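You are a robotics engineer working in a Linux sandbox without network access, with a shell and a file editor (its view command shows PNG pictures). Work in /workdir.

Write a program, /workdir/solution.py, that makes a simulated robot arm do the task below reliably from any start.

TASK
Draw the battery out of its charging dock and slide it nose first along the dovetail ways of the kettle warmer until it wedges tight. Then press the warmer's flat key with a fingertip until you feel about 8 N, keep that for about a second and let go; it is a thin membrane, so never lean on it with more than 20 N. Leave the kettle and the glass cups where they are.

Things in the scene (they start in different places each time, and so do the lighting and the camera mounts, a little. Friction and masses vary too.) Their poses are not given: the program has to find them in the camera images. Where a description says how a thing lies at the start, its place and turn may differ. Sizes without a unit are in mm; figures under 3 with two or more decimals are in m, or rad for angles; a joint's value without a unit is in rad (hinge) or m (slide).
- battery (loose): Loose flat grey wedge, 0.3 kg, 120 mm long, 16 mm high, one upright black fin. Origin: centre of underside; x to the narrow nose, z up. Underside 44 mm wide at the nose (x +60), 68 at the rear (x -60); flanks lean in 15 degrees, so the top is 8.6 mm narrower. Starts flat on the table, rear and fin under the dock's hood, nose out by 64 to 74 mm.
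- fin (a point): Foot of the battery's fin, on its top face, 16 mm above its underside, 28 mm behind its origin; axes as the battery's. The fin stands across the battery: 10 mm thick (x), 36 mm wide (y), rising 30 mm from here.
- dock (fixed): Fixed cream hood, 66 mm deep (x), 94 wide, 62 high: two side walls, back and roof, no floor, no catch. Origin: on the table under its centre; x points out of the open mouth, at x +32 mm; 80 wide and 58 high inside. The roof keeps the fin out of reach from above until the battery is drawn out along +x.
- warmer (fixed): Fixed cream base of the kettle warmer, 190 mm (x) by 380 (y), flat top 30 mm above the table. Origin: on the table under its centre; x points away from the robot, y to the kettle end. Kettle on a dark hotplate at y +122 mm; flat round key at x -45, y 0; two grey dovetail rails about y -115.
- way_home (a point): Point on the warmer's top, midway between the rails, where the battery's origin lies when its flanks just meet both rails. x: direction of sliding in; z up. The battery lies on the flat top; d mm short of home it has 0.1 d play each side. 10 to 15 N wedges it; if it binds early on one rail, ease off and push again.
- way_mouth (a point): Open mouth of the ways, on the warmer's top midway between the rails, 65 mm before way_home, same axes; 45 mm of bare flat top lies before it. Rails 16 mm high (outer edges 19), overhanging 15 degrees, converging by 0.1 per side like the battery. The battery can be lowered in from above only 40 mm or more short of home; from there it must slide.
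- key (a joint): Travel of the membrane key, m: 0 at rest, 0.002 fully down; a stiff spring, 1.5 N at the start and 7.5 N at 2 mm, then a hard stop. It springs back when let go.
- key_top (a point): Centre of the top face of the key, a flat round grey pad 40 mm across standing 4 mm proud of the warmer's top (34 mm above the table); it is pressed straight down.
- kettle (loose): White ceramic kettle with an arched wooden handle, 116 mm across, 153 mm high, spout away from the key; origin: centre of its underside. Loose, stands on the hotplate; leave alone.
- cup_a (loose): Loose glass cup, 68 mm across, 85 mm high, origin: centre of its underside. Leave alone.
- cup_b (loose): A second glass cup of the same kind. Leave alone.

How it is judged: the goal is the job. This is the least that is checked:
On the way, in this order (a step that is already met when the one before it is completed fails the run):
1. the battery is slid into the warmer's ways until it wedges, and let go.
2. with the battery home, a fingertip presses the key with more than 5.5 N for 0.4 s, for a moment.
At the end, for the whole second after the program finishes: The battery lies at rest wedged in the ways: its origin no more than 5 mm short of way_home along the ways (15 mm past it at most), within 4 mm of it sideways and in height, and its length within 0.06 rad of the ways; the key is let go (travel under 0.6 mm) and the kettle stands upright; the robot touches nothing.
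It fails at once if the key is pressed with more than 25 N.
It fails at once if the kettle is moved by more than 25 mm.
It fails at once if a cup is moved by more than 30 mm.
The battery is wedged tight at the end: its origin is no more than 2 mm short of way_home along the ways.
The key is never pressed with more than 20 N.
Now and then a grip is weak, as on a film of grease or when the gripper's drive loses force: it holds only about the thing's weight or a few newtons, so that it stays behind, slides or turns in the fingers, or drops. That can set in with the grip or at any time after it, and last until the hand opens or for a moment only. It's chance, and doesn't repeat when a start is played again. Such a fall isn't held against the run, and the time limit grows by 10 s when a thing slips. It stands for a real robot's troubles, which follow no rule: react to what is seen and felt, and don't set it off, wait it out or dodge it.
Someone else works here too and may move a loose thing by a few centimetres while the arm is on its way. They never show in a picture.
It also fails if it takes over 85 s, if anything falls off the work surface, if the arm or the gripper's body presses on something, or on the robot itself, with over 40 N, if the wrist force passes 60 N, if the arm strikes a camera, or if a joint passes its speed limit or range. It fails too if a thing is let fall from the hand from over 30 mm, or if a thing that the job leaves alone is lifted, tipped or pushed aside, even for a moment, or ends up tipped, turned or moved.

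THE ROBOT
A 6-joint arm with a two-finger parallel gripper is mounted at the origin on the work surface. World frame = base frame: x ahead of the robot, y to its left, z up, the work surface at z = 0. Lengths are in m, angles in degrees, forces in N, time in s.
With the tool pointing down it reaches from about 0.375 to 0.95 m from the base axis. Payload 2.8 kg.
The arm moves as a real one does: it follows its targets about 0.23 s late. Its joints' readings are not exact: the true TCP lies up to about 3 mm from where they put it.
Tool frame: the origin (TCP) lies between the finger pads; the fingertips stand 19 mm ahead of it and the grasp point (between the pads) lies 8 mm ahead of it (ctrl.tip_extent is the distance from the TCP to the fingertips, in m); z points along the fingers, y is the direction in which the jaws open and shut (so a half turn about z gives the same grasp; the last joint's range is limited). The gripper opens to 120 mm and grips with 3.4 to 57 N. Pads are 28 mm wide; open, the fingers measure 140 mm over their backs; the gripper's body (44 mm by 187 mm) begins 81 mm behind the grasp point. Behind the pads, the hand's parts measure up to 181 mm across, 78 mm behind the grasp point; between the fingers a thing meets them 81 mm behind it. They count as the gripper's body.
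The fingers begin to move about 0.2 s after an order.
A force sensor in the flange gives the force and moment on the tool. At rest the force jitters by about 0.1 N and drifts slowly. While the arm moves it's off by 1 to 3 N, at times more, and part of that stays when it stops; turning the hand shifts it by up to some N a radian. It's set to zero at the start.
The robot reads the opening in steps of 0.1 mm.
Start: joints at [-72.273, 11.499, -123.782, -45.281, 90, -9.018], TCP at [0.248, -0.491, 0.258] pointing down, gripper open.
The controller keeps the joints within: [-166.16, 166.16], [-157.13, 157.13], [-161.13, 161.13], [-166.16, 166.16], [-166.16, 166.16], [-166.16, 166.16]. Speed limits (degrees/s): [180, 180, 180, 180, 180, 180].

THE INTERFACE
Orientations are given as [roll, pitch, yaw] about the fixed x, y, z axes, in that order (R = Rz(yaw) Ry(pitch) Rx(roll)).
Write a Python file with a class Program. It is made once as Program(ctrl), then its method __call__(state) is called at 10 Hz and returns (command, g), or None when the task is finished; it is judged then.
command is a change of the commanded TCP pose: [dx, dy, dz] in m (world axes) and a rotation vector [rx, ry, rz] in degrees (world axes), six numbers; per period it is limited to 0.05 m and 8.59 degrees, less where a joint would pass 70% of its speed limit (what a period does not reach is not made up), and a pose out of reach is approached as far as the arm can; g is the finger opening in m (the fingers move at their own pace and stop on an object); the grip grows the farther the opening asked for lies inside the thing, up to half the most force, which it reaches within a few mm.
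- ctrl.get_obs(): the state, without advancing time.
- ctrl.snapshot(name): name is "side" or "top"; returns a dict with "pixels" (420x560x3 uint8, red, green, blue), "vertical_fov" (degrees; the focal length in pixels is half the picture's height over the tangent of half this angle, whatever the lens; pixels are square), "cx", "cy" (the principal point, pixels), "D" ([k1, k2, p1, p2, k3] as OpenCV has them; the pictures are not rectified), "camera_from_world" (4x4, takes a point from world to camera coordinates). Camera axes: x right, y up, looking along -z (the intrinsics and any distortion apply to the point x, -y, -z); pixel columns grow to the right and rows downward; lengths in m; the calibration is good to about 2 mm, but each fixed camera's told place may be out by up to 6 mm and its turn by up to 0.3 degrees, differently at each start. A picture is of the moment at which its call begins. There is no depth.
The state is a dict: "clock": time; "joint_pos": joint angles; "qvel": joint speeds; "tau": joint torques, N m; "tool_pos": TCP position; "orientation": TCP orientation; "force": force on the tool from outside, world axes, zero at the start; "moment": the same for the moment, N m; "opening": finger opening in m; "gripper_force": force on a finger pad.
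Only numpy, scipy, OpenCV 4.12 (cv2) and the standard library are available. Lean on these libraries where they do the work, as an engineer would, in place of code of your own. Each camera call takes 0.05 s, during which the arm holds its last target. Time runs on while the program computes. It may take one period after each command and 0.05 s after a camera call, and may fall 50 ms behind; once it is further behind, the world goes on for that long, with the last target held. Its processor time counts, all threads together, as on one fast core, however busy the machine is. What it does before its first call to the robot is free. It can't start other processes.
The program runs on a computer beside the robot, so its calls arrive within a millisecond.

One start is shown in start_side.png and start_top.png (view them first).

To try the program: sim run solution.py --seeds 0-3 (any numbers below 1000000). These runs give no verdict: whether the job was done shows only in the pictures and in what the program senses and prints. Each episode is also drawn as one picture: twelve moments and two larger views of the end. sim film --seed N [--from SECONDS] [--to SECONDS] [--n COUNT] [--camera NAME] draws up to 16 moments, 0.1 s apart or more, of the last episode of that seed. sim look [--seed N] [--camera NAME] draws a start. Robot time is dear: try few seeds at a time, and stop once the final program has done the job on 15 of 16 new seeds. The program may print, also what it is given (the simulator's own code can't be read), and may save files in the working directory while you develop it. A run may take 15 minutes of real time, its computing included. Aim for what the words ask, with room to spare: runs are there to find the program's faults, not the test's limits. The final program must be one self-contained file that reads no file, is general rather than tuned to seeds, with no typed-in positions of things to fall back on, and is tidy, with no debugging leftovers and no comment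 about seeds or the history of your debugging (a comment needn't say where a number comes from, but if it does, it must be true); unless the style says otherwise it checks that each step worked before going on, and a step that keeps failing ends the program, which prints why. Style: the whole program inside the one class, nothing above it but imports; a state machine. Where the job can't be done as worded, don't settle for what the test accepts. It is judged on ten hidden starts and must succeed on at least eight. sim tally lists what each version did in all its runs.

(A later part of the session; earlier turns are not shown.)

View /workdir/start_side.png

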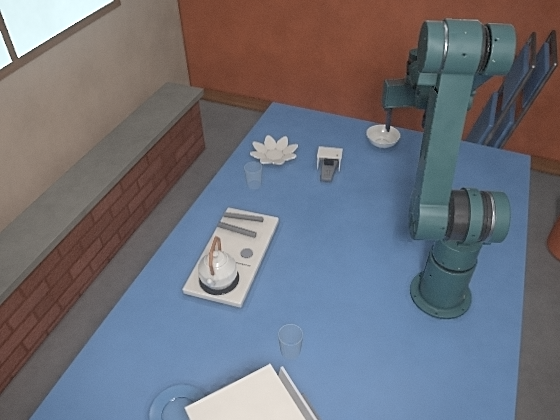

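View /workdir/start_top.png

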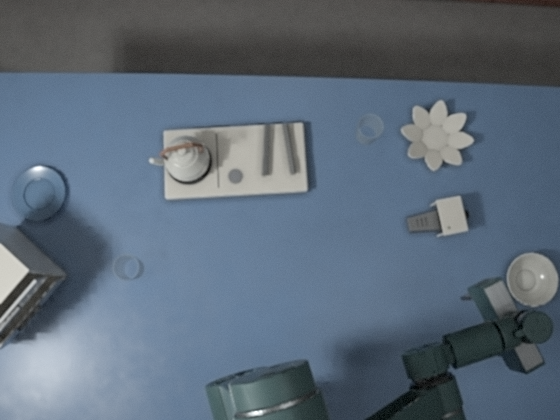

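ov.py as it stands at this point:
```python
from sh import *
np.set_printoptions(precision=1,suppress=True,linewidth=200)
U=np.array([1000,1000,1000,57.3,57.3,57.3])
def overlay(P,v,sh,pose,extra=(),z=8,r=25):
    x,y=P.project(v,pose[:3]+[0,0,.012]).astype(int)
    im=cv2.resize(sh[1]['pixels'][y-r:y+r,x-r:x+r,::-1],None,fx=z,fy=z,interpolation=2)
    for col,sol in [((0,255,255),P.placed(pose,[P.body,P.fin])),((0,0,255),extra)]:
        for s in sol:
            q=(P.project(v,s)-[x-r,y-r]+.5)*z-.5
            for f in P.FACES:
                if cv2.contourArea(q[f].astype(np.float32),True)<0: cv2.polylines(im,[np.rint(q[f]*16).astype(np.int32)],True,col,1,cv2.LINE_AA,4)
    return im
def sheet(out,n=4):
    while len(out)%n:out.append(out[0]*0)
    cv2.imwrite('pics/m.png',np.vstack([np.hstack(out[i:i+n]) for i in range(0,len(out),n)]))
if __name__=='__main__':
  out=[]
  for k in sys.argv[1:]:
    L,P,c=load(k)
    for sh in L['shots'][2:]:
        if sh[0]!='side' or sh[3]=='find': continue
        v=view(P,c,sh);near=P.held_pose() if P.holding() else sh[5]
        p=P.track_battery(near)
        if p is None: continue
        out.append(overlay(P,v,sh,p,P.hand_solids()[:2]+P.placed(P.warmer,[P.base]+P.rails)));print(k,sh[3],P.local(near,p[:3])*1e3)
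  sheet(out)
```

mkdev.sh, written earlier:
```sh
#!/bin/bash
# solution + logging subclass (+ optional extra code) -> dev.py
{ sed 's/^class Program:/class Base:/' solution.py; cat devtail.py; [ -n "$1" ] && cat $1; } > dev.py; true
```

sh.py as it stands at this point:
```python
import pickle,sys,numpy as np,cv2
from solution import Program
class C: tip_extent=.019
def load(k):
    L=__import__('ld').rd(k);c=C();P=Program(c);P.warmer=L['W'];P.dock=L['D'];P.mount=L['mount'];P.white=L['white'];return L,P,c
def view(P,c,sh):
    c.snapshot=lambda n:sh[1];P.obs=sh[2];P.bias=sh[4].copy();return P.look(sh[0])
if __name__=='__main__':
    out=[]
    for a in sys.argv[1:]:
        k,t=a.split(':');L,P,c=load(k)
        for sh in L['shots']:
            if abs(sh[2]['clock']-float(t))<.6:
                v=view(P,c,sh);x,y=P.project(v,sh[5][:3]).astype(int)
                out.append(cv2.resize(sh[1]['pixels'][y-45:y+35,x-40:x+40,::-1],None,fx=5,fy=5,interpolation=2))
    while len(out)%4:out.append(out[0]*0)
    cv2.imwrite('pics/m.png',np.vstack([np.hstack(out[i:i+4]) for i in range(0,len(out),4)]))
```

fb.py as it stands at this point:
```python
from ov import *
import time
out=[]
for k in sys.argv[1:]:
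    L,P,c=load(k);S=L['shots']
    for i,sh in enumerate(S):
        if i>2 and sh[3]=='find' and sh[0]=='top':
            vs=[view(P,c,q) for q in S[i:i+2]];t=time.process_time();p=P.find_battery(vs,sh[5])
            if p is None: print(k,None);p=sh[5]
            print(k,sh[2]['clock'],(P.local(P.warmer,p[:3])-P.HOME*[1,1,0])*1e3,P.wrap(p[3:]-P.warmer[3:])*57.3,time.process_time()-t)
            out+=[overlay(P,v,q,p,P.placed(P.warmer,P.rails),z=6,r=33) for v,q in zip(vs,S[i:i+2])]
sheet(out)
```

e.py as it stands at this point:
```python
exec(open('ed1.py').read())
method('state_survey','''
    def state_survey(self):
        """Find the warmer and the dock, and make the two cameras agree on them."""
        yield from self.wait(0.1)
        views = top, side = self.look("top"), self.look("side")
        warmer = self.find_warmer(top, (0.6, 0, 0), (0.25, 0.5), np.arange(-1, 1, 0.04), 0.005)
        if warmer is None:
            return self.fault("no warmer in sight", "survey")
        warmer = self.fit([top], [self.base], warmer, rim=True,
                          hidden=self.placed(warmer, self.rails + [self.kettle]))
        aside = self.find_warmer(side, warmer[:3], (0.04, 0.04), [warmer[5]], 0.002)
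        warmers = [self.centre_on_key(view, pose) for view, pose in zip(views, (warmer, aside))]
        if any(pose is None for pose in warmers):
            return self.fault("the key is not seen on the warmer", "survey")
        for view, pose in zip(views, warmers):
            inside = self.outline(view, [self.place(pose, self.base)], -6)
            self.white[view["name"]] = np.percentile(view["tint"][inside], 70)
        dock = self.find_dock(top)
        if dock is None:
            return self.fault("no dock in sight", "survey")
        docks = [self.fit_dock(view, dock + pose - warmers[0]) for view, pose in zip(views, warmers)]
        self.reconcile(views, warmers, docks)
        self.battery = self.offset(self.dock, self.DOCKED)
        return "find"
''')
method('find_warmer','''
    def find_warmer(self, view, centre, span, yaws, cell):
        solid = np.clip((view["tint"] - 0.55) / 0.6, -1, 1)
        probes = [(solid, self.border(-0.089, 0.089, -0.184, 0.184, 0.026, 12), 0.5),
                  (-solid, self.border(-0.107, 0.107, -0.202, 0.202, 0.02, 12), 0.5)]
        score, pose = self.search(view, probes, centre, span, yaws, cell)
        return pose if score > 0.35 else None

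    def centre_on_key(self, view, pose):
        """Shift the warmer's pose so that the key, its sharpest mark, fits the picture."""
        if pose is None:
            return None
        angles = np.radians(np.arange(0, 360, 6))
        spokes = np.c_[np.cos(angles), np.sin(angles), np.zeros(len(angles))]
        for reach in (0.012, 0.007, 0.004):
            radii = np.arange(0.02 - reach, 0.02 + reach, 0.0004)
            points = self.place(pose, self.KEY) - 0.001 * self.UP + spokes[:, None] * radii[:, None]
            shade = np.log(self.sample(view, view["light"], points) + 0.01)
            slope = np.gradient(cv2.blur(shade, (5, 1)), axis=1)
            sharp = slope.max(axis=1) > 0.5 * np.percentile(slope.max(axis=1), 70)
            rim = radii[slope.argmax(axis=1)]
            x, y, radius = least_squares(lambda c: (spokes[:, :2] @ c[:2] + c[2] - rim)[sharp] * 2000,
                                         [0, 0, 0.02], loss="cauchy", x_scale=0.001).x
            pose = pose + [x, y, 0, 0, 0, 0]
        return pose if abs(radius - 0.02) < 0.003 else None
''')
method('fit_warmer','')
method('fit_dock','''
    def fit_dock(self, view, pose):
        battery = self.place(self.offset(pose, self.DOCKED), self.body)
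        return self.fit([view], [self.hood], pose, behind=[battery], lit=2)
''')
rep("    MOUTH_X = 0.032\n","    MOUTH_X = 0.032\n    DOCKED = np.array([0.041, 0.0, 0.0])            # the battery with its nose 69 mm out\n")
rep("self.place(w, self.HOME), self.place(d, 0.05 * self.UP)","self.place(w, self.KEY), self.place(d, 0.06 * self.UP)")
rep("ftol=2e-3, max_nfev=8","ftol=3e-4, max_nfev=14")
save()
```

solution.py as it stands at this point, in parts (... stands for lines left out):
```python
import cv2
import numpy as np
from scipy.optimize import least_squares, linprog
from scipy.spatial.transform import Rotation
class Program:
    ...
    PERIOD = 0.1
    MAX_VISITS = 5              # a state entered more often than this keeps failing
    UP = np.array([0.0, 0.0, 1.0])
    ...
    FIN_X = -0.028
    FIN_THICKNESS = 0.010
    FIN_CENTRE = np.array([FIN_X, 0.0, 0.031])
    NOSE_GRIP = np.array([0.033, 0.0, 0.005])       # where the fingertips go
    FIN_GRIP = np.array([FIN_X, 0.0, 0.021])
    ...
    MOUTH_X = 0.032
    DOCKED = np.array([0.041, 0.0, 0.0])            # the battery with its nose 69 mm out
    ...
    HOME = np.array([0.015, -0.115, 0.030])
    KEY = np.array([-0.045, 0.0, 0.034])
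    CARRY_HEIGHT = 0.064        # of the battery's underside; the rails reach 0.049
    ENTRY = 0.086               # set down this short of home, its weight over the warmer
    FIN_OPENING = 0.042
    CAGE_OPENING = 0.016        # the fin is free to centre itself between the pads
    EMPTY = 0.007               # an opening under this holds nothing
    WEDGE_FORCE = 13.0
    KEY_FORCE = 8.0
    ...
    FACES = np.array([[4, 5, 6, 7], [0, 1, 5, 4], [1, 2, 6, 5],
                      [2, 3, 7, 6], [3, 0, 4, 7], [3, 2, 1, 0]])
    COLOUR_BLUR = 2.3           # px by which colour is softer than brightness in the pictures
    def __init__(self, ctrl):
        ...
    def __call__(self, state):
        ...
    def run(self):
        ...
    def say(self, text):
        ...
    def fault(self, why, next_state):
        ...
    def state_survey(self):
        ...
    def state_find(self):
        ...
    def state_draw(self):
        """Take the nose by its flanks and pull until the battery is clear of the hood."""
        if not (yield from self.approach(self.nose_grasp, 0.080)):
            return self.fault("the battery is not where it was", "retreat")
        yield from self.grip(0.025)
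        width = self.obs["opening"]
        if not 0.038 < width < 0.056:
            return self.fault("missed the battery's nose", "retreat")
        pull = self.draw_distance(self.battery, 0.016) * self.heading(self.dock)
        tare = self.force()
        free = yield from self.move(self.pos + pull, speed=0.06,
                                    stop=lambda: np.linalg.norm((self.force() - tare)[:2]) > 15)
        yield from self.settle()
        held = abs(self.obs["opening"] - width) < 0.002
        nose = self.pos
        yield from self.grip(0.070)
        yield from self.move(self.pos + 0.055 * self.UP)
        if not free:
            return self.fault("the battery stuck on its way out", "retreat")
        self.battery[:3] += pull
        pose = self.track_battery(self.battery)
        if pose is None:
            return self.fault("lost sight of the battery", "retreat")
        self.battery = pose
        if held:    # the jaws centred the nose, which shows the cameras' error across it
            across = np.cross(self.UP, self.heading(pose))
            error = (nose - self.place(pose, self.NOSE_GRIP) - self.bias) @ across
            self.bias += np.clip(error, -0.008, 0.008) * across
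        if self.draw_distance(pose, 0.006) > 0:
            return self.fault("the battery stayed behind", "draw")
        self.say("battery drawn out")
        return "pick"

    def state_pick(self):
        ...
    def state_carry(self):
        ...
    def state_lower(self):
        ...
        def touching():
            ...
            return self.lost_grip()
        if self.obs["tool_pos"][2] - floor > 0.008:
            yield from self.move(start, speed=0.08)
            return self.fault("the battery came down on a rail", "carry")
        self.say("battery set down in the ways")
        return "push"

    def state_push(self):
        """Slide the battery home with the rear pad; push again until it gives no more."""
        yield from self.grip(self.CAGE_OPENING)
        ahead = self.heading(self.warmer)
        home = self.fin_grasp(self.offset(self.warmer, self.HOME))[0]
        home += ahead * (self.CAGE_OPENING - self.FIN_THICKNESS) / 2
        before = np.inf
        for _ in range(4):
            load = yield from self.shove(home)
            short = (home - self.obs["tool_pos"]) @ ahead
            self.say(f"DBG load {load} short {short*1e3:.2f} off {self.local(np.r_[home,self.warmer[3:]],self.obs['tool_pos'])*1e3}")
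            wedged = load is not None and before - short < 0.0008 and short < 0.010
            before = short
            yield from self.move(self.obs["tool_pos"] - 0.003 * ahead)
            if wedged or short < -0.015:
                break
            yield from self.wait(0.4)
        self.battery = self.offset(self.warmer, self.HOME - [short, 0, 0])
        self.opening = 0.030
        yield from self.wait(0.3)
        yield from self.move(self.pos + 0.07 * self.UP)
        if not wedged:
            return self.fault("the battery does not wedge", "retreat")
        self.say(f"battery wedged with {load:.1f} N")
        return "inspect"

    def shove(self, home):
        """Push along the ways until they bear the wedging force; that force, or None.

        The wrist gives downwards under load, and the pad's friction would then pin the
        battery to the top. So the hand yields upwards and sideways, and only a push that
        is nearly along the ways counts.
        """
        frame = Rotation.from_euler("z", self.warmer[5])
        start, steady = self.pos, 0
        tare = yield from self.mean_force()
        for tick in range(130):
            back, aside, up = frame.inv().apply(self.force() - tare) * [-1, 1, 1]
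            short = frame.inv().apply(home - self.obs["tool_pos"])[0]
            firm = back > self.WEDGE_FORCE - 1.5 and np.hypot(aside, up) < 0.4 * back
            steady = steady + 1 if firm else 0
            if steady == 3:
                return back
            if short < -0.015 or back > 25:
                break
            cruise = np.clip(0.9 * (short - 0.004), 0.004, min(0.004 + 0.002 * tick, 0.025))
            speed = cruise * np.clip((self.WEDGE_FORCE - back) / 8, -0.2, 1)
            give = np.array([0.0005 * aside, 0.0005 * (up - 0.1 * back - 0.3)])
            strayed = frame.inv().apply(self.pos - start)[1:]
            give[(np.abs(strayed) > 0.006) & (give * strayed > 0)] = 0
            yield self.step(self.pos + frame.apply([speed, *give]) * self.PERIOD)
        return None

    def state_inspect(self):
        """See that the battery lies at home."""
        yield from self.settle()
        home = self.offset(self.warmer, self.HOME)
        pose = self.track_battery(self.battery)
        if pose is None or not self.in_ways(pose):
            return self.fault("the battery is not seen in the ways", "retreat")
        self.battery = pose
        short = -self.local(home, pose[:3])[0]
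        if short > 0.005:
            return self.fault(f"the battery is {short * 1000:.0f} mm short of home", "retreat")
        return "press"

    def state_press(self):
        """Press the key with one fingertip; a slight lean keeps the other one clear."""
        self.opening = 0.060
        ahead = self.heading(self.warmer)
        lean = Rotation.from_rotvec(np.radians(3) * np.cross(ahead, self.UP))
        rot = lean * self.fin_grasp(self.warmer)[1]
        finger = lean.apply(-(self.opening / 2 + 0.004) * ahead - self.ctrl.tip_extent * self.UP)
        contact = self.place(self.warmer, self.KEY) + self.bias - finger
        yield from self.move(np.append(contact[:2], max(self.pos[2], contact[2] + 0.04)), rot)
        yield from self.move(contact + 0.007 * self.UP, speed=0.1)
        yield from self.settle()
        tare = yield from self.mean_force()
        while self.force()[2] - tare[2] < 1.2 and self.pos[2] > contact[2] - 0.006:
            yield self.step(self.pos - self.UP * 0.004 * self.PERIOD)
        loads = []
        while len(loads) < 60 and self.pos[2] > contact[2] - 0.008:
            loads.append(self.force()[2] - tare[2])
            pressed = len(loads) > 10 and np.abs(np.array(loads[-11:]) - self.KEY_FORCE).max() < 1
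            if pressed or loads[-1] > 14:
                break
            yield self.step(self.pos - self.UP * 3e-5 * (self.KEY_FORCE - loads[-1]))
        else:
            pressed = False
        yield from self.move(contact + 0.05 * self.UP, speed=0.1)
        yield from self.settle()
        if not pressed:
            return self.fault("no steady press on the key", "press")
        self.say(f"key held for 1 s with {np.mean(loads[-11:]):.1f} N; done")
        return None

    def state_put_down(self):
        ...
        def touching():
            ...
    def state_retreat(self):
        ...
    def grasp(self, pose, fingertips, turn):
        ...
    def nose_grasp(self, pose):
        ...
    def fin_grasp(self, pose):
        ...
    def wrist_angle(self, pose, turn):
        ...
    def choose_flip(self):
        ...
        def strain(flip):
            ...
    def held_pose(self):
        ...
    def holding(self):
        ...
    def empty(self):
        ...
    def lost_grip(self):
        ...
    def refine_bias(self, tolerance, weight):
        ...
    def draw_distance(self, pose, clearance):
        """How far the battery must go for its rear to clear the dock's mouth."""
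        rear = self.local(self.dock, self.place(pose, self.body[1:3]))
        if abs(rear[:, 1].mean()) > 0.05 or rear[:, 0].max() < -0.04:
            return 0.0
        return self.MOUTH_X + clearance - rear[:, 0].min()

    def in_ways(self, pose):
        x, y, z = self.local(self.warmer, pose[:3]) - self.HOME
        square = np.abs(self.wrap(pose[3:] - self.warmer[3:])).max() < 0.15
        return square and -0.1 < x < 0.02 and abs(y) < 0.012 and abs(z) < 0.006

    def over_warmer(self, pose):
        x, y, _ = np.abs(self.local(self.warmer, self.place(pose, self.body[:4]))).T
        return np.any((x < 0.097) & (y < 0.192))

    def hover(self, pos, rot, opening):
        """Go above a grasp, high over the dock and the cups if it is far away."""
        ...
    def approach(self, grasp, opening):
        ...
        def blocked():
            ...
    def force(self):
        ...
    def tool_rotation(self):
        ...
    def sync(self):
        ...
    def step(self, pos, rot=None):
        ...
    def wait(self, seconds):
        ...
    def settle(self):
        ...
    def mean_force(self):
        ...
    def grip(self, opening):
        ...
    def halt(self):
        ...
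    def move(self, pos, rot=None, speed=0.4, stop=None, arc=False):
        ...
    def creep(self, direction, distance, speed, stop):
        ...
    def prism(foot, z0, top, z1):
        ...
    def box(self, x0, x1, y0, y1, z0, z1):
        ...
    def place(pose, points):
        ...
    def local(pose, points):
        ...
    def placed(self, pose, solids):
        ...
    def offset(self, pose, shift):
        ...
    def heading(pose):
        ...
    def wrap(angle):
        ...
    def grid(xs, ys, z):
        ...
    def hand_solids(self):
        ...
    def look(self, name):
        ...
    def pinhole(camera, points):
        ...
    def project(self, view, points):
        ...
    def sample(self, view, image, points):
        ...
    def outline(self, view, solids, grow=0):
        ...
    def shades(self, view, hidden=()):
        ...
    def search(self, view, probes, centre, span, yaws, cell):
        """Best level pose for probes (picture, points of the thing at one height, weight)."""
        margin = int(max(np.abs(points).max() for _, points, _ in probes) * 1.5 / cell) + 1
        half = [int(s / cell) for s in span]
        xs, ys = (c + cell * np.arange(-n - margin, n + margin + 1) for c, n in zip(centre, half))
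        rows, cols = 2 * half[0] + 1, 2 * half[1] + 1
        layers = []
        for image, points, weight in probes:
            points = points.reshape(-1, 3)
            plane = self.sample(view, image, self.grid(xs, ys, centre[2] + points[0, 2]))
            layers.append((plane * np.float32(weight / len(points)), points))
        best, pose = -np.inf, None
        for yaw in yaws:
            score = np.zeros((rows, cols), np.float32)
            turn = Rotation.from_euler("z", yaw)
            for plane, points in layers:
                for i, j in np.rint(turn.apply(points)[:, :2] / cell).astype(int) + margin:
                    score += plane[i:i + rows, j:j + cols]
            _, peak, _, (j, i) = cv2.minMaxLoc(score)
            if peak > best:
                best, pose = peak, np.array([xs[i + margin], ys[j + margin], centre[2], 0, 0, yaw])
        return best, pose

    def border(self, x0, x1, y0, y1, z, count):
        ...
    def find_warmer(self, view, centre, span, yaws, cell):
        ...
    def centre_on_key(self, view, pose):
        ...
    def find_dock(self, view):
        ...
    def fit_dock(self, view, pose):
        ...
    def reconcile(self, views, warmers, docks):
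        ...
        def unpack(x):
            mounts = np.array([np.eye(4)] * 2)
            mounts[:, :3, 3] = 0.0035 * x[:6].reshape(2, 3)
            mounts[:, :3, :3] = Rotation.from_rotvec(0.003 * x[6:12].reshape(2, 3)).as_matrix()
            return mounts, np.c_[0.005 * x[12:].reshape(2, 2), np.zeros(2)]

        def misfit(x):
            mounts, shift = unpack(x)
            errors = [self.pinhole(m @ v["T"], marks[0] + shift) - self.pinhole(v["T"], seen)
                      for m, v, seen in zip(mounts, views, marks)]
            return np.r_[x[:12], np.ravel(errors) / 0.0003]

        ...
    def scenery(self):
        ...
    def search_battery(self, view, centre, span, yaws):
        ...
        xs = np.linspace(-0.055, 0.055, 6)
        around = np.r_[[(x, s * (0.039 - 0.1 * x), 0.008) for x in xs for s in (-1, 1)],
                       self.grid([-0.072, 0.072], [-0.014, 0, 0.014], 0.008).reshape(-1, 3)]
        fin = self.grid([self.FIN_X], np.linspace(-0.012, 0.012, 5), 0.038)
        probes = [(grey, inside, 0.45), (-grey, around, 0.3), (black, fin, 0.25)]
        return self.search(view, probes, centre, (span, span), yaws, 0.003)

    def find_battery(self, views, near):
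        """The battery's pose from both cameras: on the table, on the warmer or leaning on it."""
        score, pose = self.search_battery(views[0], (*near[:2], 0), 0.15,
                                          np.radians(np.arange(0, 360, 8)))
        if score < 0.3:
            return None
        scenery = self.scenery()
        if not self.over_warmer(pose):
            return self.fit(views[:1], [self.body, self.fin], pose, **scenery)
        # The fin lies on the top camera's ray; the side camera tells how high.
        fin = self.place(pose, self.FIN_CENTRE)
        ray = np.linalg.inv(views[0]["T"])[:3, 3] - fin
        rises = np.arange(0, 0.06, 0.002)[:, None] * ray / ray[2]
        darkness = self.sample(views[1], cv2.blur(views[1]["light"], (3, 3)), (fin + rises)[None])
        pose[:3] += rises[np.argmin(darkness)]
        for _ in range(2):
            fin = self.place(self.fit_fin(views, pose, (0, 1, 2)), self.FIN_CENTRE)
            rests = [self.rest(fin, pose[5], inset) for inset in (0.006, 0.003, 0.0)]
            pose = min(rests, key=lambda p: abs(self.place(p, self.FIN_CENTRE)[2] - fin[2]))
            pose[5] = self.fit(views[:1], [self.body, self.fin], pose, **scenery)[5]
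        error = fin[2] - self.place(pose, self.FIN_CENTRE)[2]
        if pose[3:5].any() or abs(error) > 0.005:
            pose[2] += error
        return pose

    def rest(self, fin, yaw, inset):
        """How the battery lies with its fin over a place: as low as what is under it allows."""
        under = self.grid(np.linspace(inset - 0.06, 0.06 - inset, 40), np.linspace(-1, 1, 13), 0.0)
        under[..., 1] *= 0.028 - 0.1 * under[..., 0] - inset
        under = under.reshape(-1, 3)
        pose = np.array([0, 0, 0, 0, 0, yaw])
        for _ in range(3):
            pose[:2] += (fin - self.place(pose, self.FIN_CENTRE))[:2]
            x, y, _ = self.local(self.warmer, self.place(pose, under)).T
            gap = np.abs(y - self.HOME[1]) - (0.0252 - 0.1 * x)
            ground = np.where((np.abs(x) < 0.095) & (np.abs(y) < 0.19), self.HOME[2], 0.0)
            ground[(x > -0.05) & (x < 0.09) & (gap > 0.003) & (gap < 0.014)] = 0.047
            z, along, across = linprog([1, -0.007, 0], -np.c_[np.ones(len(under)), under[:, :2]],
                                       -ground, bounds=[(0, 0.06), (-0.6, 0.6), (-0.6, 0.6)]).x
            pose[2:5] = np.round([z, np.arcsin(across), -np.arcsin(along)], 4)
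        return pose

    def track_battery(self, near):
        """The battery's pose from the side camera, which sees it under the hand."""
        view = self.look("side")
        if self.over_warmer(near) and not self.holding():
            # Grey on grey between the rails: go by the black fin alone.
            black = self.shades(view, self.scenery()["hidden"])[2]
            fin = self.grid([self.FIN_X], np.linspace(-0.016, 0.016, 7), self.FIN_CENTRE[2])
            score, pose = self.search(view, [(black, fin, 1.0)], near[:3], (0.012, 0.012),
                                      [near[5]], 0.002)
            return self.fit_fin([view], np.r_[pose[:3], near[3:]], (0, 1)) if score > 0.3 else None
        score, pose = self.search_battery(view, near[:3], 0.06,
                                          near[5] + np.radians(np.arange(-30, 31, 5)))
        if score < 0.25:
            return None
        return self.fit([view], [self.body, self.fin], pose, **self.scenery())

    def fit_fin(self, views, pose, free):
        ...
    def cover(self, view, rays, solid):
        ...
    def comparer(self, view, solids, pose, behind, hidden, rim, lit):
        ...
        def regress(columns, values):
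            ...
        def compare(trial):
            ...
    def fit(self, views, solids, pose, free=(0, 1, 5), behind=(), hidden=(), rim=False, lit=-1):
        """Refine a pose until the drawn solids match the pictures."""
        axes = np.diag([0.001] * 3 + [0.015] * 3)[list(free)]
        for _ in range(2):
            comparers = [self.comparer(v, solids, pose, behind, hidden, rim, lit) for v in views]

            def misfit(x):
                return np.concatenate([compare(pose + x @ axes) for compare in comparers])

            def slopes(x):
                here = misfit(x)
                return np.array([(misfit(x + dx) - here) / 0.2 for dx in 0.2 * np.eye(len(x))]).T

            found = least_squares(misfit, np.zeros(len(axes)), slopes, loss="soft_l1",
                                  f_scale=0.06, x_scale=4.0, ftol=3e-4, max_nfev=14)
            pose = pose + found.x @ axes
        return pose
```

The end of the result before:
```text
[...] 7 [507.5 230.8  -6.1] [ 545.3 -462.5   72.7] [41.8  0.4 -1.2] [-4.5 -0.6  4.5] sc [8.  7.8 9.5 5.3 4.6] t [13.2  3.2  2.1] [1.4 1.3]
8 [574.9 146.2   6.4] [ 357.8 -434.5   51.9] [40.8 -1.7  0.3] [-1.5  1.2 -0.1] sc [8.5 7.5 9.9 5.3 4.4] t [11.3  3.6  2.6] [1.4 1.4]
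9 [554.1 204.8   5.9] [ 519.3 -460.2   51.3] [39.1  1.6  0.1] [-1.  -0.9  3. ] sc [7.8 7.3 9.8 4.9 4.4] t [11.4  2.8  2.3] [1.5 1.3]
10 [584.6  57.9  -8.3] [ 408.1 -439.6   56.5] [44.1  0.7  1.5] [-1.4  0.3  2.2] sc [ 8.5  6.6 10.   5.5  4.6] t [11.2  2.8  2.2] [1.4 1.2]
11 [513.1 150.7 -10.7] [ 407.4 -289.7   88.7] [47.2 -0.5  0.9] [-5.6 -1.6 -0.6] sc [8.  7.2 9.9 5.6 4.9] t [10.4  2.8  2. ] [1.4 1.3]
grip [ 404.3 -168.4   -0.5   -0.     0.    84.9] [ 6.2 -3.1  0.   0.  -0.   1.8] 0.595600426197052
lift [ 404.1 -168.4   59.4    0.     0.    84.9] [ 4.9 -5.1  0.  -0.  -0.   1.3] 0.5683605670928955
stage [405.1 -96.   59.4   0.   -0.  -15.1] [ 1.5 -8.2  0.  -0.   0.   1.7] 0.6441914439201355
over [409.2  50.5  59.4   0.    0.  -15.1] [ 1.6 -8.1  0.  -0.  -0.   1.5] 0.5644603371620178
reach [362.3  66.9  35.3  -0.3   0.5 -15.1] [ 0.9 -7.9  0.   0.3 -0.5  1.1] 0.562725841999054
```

```bash
cd /workdir; cat > e.py <<'E'
exec(open('ed1.py').read())
rep("0.0035 * x[:6]","0.003 * x[:6]");rep("0.003 * x[6:12]","0.002 * x[6:12]")
rep("np.ravel(errors) / 0.0003]","np.ravel(errors / np.array([[0.0002], [0.0008]]))]")
method('state_push','''
    def state_push(self):
        """Slide the battery home with the rear pad; push again until it gives no more."""
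        ahead = self.heading(self.warmer)
        fin_home = self.fin_grasp(self.offset(self.warmer, self.HOME))[0]
        yield from self.grip(self.CAGE_OPENING)
        before = np.inf
        for _ in range(4):
            home = fin_home + ahead * (self.opening - self.FIN_THICKNESS) / 2
            load = yield from self.shove(home)
            short = (home - self.obs["tool_pos"]) @ ahead
            self.say(f"DBG load {load} short {short*1e3:.2f} off {self.local(np.r_[home,self.warmer[3:]],self.obs['tool_pos'])*1e3}")
            wedged = load is not None and before - short < 0.001 and short < 0.010
            before = short
            self.opening += 0.008       # eases off without turning the joints back
            yield from self.halt()
            yield from self.wait(0.5)
            if wedged or short < -0.015:
                break
        self.battery = self.offset(self.warmer, self.HOME - [short, 0, 0])
        yield from self.move(self.pos + 0.07 * self.UP)
        if not wedged:
            return self.fault("the battery does not wedge", "retreat")
        self.say(f"battery wedged with {load:.1f} N")
        return "inspect"
''')
rep("give[(np.abs(strayed) > 0.006) &","give[(np.abs(strayed) > 0.010) &")
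rep("for tick in range(130):","for tick in range(110):")
rep('''        tare = yield from self.mean_force()
        while self.force()[2] - tare[2] < 1.2 and self.pos[2] > contact[2] - 0.006:
            yield self.step(self.pos - self.UP * 0.004 * self.PERIOD)
        loads = []
        while len(loads) < 60 and self.pos[2] > contact[2] - 0.008:
            loads.append(self.force()[2] - tare[2])
            pressed = len(loads) > 10 and np.abs(np.array(loads[-11:]) - self.KEY_FORCE).max() < 1
            if pressed or loads[-1] > 14:
                break
            yield self.step(self.pos - self.UP * 3e-5 * (self.KEY_FORCE - loads[-1]))
        else:
            pressed = False
''','''        load = yield from self.lean_on_key(contact[2] - 0.008)
''')
rep('''        if not pressed:
            return self.fault("no steady press on the key", "press")
        self.say(f"key held for 1 s with {np.mean(loads[-11:]):.1f} N; done")
        return None
''','''        if load is None:
            return self.fault("no steady press on the key", "press")
        self.say(f"key pressed with {load:.1f} N and let go; done")
        return None

    def lean_on_key(self, lowest):
        """Feel for the key and hold the force on it; the mean force, or None."""
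        readings = [(yield from self.mean_force())[2]] * 8
        while self.force()[2] - np.median(readings[-8:]) < 1.2:     # the zero drifts on the way
            if self.pos[2] < lowest:
                return None
            readings.append(self.force()[2])
            yield self.step(self.pos - self.UP * 0.004 * self.PERIOD)
        tare, held = np.median(readings[-8:]), []
        for _ in range(50):
            load = self.force()[2] - tare
            held = held + [load] if abs(load - self.KEY_FORCE) < 1.5 else []
            if len(held) == 9:          # the arm's lag makes up the second
                return np.mean(held)
            if load > 14 or self.pos[2] < lowest:
                break
            yield self.step(self.pos - self.UP * 3e-5 * (self.KEY_FORCE - 0.3 - load))
        return None
''')
rep('''        for _ in range(2):
            fin = self.place(self.fit_fin(views, pose, (0, 1, 2)), self.FIN_CENTRE)
            rests = [self.rest(fin, pose[5], inset) for inset in (0.006, 0.003, 0.0)]
            pose = min(rests, key=lambda p: abs(self.place(p, self.FIN_CENTRE)[2] - fin[2]))
            pose[5] = self.fit(views[:1], [self.body, self.fin], pose, **scenery)[5]
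        error = fin[2] - self.place(pose, self.FIN_CENTRE)[2]
        if pose[3:5].any() or abs(error) > 0.005:
            pose[2] += error
        return pose
''','''        for _ in range(2):
            pose = self.fit_fin(views, pose, (0, 1, 2))
            fin = self.place(pose, self.FIN_CENTRE)
            yaw = self.fit(views[:1], [self.body, self.fin], pose, **scenery)[5]
            for inset in (0.008, 0.004, 0.0):       # a near miss of an edge is likelier than a hit
                pose = self.rest(fin, yaw, inset)
                if abs(self.place(pose, self.FIN_CENTRE)[2] - fin[2]) < 0.005:
                    break
            else:
                pose[2] += fin[2] - self.place(pose, self.FIN_CENTRE)[2]
        return pose
''')
rep('''        fin = self.place(pose, self.FIN_CENTRE)
        ray =''','''        fin = self.place(self.fit_fin(views[:1], pose, (0, 1)), self.FIN_CENTRE)
        ray =''')
rep("pose[:3] += rises[np.argmin(darkness)]","pose[:3] += fin + rises[np.argmin(darkness)] - self.place(pose, self.FIN_CENTRE)")
save()
E
python3 e.py; cat > remount.py <<'E'
E
python3 - <<'E'
s=open('/workdir/sh.py').read()
s=s.replace("P.white=L['white'];return L,P,c","""P.white=L['white']
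    S=L['shots'];P.mount={n:np.eye(4) for n in P.mount};c.snapshot=lambda n:S[n=='side'][1];P.obs=S[0][2];list(P.state_survey())
    return L,P,c""")
open('/workdir/sh.py','w').write(s)
E
python3 fb.py 18208490 0
```

View /workdir/pics/m.png

```text
18208490 42.175 [ 3.7 -4.  21.6] [0.  0.  4.6] 1.3941996369999998
18208490 51.7333 [ 3.5 -3.7 22.1] [0.  0.  4.8] 1.2734295830000004
18208490 61.25 [ 3.8 -4.  21.4] [0.  0.  4.7] 1.4019964109999998
18208490 70.8167 [  5.6 -15.3  22.4] [-19.5  -1.    4.5] 1.3219496830000006
0 48.8583 [-61.    3.5  30. ] [0.  0.  0.5] 0.8700794320000007
0 71.3583 [-27.5   9.5  22.7] [15.8 -1.3 -3. ] 0.9938984259999994
```

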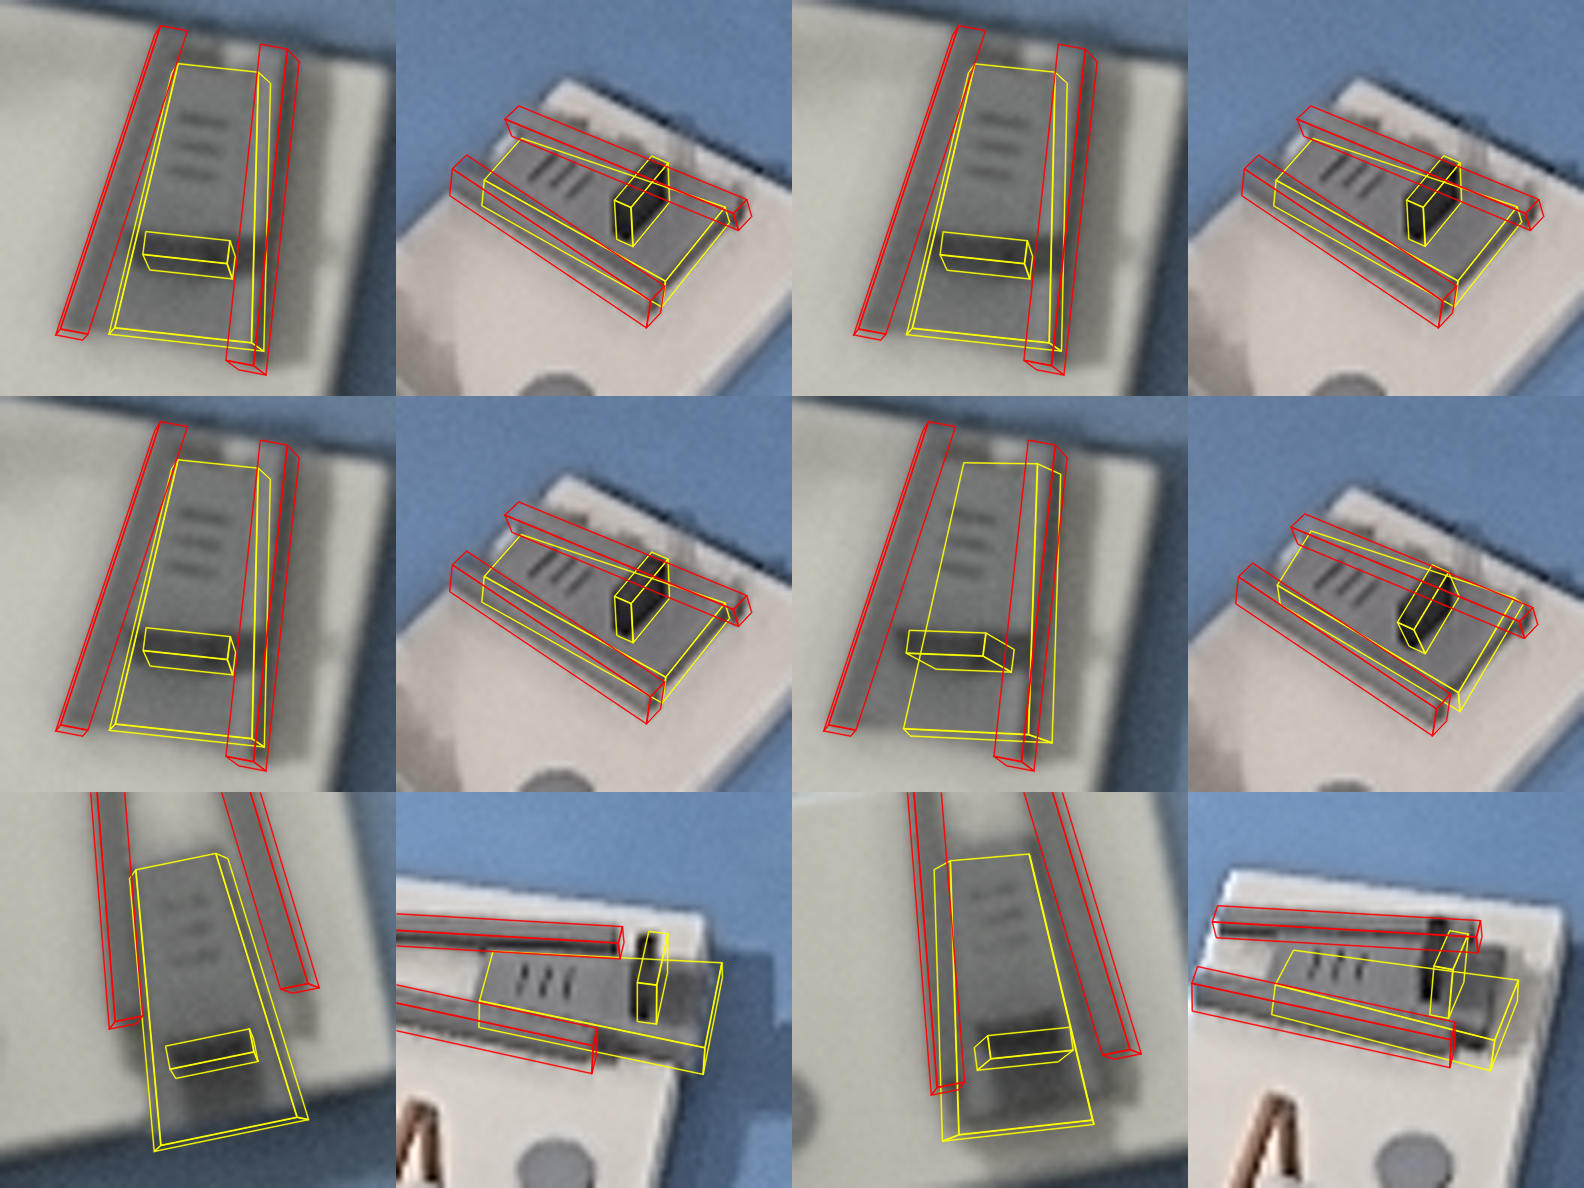

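```bash
cd /workdir; cat > e.py <<'E'
exec(open('ed1.py').read())
method('find_battery','''
    def find_battery(self, views, near):
        """The battery's pose from both cameras: on the table, on the warmer or leaning on it."""
        top, side = views
        score, pose = self.search_battery(top, (*near[:2], 0), 0.15, np.radians(np.arange(0, 360, 8)))
        if score < 0.3:
            return None
        if not self.over_warmer(pose):
            return self.fit(top, [self.body, self.fin], pose, **self.scenery())
        # It lies on the top camera's ray; the fin in the side picture tells how high.
        ray = np.linalg.inv(top["T"])[:3, 3] - pose[:3]
        raised = [pose + np.r_[ray / ray[2] * z, 0, 0, 0] for z in np.arange(0, 0.056, 0.004)]
        raised = [(self.search_fin(side, p, 0.004)[0], p) for p in raised]
        score, pose = max(raised, key=lambda found: found[0])
        if score < 0:
            return None
        level = self.search_fin(side, np.r_[pose[:2], self.HOME[2], self.warmer[3:]], 0.015)[1]
        if self.in_ways(level) and abs(self.wrap(pose[5] - level[5])) < 0.2:
            return level
        pose = self.fit(top, [self.body, self.fin], pose, **self.scenery())
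        fin = self.place(pose, self.FIN_CENTRE)
        rests = [self.rest(fin, pose[5], inset) for inset in (0.006, 0.003, 0.0)]
        return min(rests, key=lambda p: abs(self.place(p, self.FIN_CENTRE)[2] - fin[2]))

    def search_fin(self, view, near, span):
        """Shift a pose level until its fin covers the black in the picture."""
        black = self.shades(view, self.scenery()["hidden"])[2]
        lean = Rotation.from_euler("xy", near[3:5])
        layers = [self.grid(self.FIN_X + np.array([-0.004, 0.004]), np.linspace(-0.016, 0.016, 5), z)
                  for z in (0.02, 0.031, 0.042)]
        probes = [(black, lean.apply(points.reshape(-1, 3)), 1 / 3) for points in layers]
        score, pose = self.search(view, probes, near[:3], (span, span), [near[5]], 0.001)
        return score, np.r_[pose[:3], near[3:]]
''')
method('track_battery','''
    def track_battery(self, near):
        """The battery's pose from the side camera, which sees it under the hand."""
        view = self.look("side")
        if self.over_warmer(near) and not self.holding():   # grey on grey: go by the fin alone
            score, pose = self.search_fin(view, near, 0.015)
            return pose if score > 0 else None
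        score, pose = self.search_battery(view, near[:3], 0.06,
                                          near[5] + np.radians(np.arange(-30, 31, 5)))
        return self.fit(view, [self.body, self.fin], pose, **self.scenery()) if score > 0.25 else None
''')
method('fit_fin','')
method('fit','''
    def fit(self, view, solids, pose, behind=(), hidden=(), rim=False, lit=-1):
        """Shift and turn a level pose until the drawn solids match the picture."""
        axes = np.diag([0.001, 0.001, 0, 0, 0, 0.015])[[0, 1, 5]]
        for _ in range(2):
            compare = self.comparer(view, solids, pose, behind, hidden, rim, lit)

            def misfit(x):
                return compare(pose + x @ axes).astype(float)

            def slopes(x):
                here = misfit(x)
                return np.array([(misfit(x + dx) - here) / 0.2 for dx in 0.2 * np.eye(3)]).T

            found = least_squares(misfit, np.zeros(3), slopes, loss="soft_l1", f_scale=0.06,
                                  x_scale=4.0, ftol=3e-4, max_nfev=14)
            pose = pose + found.x @ axes
        return pose
''')
rep("self.fit([top],","self.fit(top,");rep("self.fit([view], [self.hood]","self.fit(view, [self.hood]")
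rep("centre[2] + points[0, 2]","centre[2] + points[:, 2].mean()")
method('in_ways','''
    def in_ways(self, pose):
        x, y, z = self.local(self.warmer, pose[:3]) - self.HOME
        square = np.abs(self.wrap(pose[3:] - self.warmer[3:])).max() < 0.15
        return square and -0.1 < x < 0.02 and abs(y) < 0.005 - 0.1 * min(x, 0) and abs(z) < 0.003
''')
save()
E
python3 e.py; python3 fb.py 18208490 0; cat > ins.py <<'E'
from ov import *
for k in sys.argv[1:]:
  L,P,c=load(k)
  for sh in L['shots'][2:]:
    if sh[3]=='inspect':
      v=view(P,c,sh);h=P.offset(P.warmer,P.HOME);s,p=P.search_fin(v,sh[5],.015);print(k,s,P.local(h,p[:3])*1e3)
E
python3 ins.py 18208490 18208700 0 1; ./mkdev.sh; time sim run dev.py --seeds 2-5
```

```text
18208490 42.175 [ 7.8 13.9 42.9] [18.1 -4.6  7.9] 0.9966563319999997
18208490 51.7333 [ 7.7 13.8 42.8] [18.3 -4.5  7.6] 0.8735078719999994
18208490 61.25 [-0.1 -3.3 30. ] [0. 0. 0.] 0.23039426600000024
18208490 70.8167 [-0.2 -3.7 30. ] [0. 0. 0.] 0.25942723800000067
0 48.8583 [-55.9   3.7  30. ] [0.  0.  0.6] 0.6163525410000004
0 71.3583 [-22.1   5.1  30. ] [0. 0. 0.] 0.22726986500000024
18208490 0.317562460899353 [-0.4  1.6  0. ]
18208700 0.3541841208934784 [-1.4  5.   0. ]
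0 0.23534005880355835 [-23.6  10.8   0. ]
1 0.33885830640792847 [-0.3  1.8  0. ]
seed 2: ran (51.78 s, 0.28 s of it while the program computed)
  peaks (forces smoothed over 0.04 s; joint_speed as a share of its limit): {'wrist_N': 19.57, 'joint_speed': 0.46}
  printed:
    /workdir/logs/18843902.pk
    [  0.6 s]   find [ 570.3 -301.5    0.     0.     0.    77.9] sc 0.56 W [618.5 115.3  -9.3] D [ 562.7 -344.6   78.3]
    [  3.1 s]   draw track [-2.9 -0.1  0.   0.   0.   0.8] sc 0.48 bias [0. 0. 0.]
    [ 10.2 s]   draw track [-5.5 -9.1  0.   0.   0.  -4.5] sc 0.56 bias [0. 0. 0.]
    [ 10.2 s] battery drawn out
    [ 13.2 s]   pick track [-0.1  0.1  0.   0.   0.  -1.5] sc 0.81 bias [-7.7  2.3  0. ]
    [ 16.3 s]   pick track [ 5.3  1.2 -0.   0.1  0.1  0.2] sc 0.65 bias [-7.7  2.3  0. ]
    [ 19.6 s]   carry track [ 2.8 -0.1 -0.  -0.   0.   0.9] sc 0.67 bias [-8.  -3.2  0. ]
    [ 23.8 s] battery set down in the ways
    [ 34.7 s] DBG load 13.504346806889753 short -0.15 off [ 0.1 -0.8 -1.4]
    [ 40.0 s] DBG load 13.140323843330016 short -0.13 off [ 0.1 -0.7 -3. ]
    [ 41.2 s] battery wedged with 13.1 N
    [ 41.9 s]   inspect track [-1.3  1.8  0.   0.   0.   0. ] sc 0.21 bias [-9.9 -2.8  0. ]
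    [ 50.5 s] key pressed with 6.8 N and let go; done
seed 3: ran (51.58 s, 0.23 s of it while the program computed)
  peaks (forces smoothed over 0.04 s; joint_speed as a share of its limit): {'wrist_N': 21.2, 'joint_speed': 0.5}
  printed:
    /workdir/logs/18844438.pk
    [  0.5 s]   find [ 442.3 -316.2    0.     0.     0.   103.1] sc 0.54 W [528.9 160.4   1.9] D [ 451.1 -359.4  100.7]
    [  2.6 s]   draw track [-7.1  0.6  0.   0.   0.  -1.9] sc 0.48 bias [0. 0. 0.]
    [  2.6 s] the battery has moved; following it
    [  3.2 s]   draw track [ 0.1 -0.2  0.   0.   0.   0.5] sc 0.48 bias [0. 0. 0.]
    [ 10.5 s]   draw track [ 3.1 -1.   0.   0.   0.   1.5] sc 0.74 bias [0. 0. 0.]
    [ 10.5 s] battery drawn out
    [ 13.6 s]   pick track [-0.7 -0.1  0.   0.   0.   0.4] sc 0.84 bias [-0.2 -0.   0. ]
    [ 16.7 s]   pick track [-8.  -0.2 -0.  -0.  -0.   0.7] sc 0.62 bias [-0.2 -0.   0. ]
    [ 20.4 s]   carry track [ 0.2  0.1  0.   0.  -0.1 -0.2] sc 0.69 bias [-2.1  7.8  0. ]
    [ 24.7 s] battery set down in the ways
    [ 34.3 s] DBG load 13.93012051868796 short 0.06 off [-0.1 -1.1  4.2]
    [ 39.4 s] DBG load 12.03792508753347 short 0.09 off [-0.1 -0.7  2.4]
    [ 40.6 s] battery wedged with 12.0 N
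    [ 41.5 s]   inspect track [-1.  1.  0.  0.  0.  0.] sc 0.13 bias [-2.2  7.7  0. ]
    [ 50.3 s] key pressed with 7.0 N and let go; done
seed 4: ran (49.63 s, 0.28 s of it while the program computed)
  peaks (forces smoothed over 0.04 s; joint_speed as a share of its limit): {'wrist_N': 18.24, 'joint_speed': 0.52}
  printed:
    /workdir/logs/18844889.pk
    [  0.6 s]   find [ 511.4 -398.4    0.     0.     0.   103.6] sc 0.52 W [640.7 154.1  -9.9] D [ 523.8 -438.9  104.3]
    [  2.7 s]   draw track [-6.  -1.8  0.   0.   0.  -0.1] sc 0.47 bias [0. 0. 0.]
    [  2.7 s] the battery has moved; following it
    [  3.2 s]   draw track [-0.1 -0.   0.   0.   0.  -0.1] sc 0.47 bias [0. 0. 0.]
    [ 10.6 s]   draw track [-0.4  1.8  0.   0.   0.  -0.7] sc 0.54 bias [0. 0. 0.]
    [ 10.6 s] battery drawn out
    [ 13.5 s]   pick track [-0.2 -0.6  0.   0.   0.   2.8] sc 0.62 bias [1.3 0.3 0. ]
    [ 16.7 s]   pick track [-0.  -1.4 -0.   0.  -0.   0.5] sc 0.60 bias [1.3 0.3 0. ]
    [ 20.5 s]   carry track [-0.8 -3.   0.  -0.   0.   0.9] sc 0.65 bias [0. 0. 0.]
    [ 24.8 s] battery set down in the ways
    [ 36.8 s] DBG load None short -3.01 off [ 3.   1.2 -0.4]
    [ 41.5 s] DBG load 14.376282204877631 short -3.03 off [ 3.   1.3 -0.6]
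    [ 42.7 s] battery wedged with 14.4 N
    [ 43.4 s]   inspect track None sc -0.44 bias [0.9 2.  0. ]
    [ 43.4 s] the battery is not seen in the ways -> retreat
    [ 47.6 s]   find None sc -0.85 W [640.7 154.1  -9.9] D [ 523.8 -438.9  104.3]
    [ 47.6 s] no upright battery in sight -> find
    [ 47.8 s]   find None sc -0.62 W [640.7 154.1  -9.9] D [ 523.8 -438.9  104.3]
    [ 47.8 s] no upright battery in sight -> find
    [ 48.0 s]   find None sc -0.61 W [640.7 154.1  -9.9] D [ 523.8 -438.9  104.3]
    [ 48.0 s] no upright battery in sight -> find
    [ 48.2 s]   find None sc -0.86 W [640.7 154.1  -9.9] D [ 523.8 -438.9  104.3]
    [ 48.2 s] no upright battery in sight -> find
    [ 48.2 s] giving up: 'find' keeps failing; last trouble: no upright battery in sight
seed 5: ran (52.4 s, 0.2 s of it while the program computed)
  peaks (forces smoothed over 0.04 s; joint_speed as a share of its limit): {'wrist_N': 19.65, 'joint_speed': 0.53}
  printed:
    /workdir/logs/18844622.pk
    [  0.5 s]   find [ 465.7 -333.2    0.     0.     0.    64.6] sc 0.56 W [595.5 214.6  -5.5] D [ 448.4 -373.6   63.4]
    [  2.8 s]   draw track [-3.  -0.7  0.   0.   0.   0.1] sc 0.47 bias [0. 0. 0.]
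    [  9.9 s]   draw track [-3.7 -2.5  0.   0.   0.   1. ] sc 0.59 bias [0. 0. 0.]
    [  9.9 s] battery drawn out
    [ 13.1 s]   pick track [ 0.5  0.9  0.   0.   0.  -0.8] sc 0.78 bias [-1.7  0.8  0. ]
    [ 16.2 s]   pick track [ 0.4  0.9 -0.   0.   0.1  2.5] sc 0.61 bias [-1.7  0.8  0. ]
    [ 19.7 s]   carry track [ 0.7 -1.9 -0.   0.   0.   0.7] sc 0.65 bias [-1.1  0.   0. ]
    [ 24.1 s] battery set down in the ways
    [ 35.1 s] DBG load 12.94469461999205 short -2.52 off [ 2.5 -0.4 -0.2]
    [ 40.8 s] DBG load 11.824869995668296 short -2.51 off [ 2.5 -0.1 -1.9]
    [ 42.0 s] battery wedged with 11.8 N
    [ 42.6 s]   inspect track [-6.4  3.4  0.   0.   0.   0. ] sc 0.49 bias [-1.4  1.4  0. ]
    [ 51.1 s] key pressed with 6.8 N and let go; done
seed 2 drawn, picture: /workdir/pics/film_21_2.png
seed 3 drawn, picture: /workdir/pics/film_21_3.png
seed 4 drawn, picture: /workdir/pics/film_21_4.png
seed 5 drawn, picture: /workdir/pics/film_21_5.png
4 run

real	2m5.964s
user	0m0.127s
sys	0m0.030s
```

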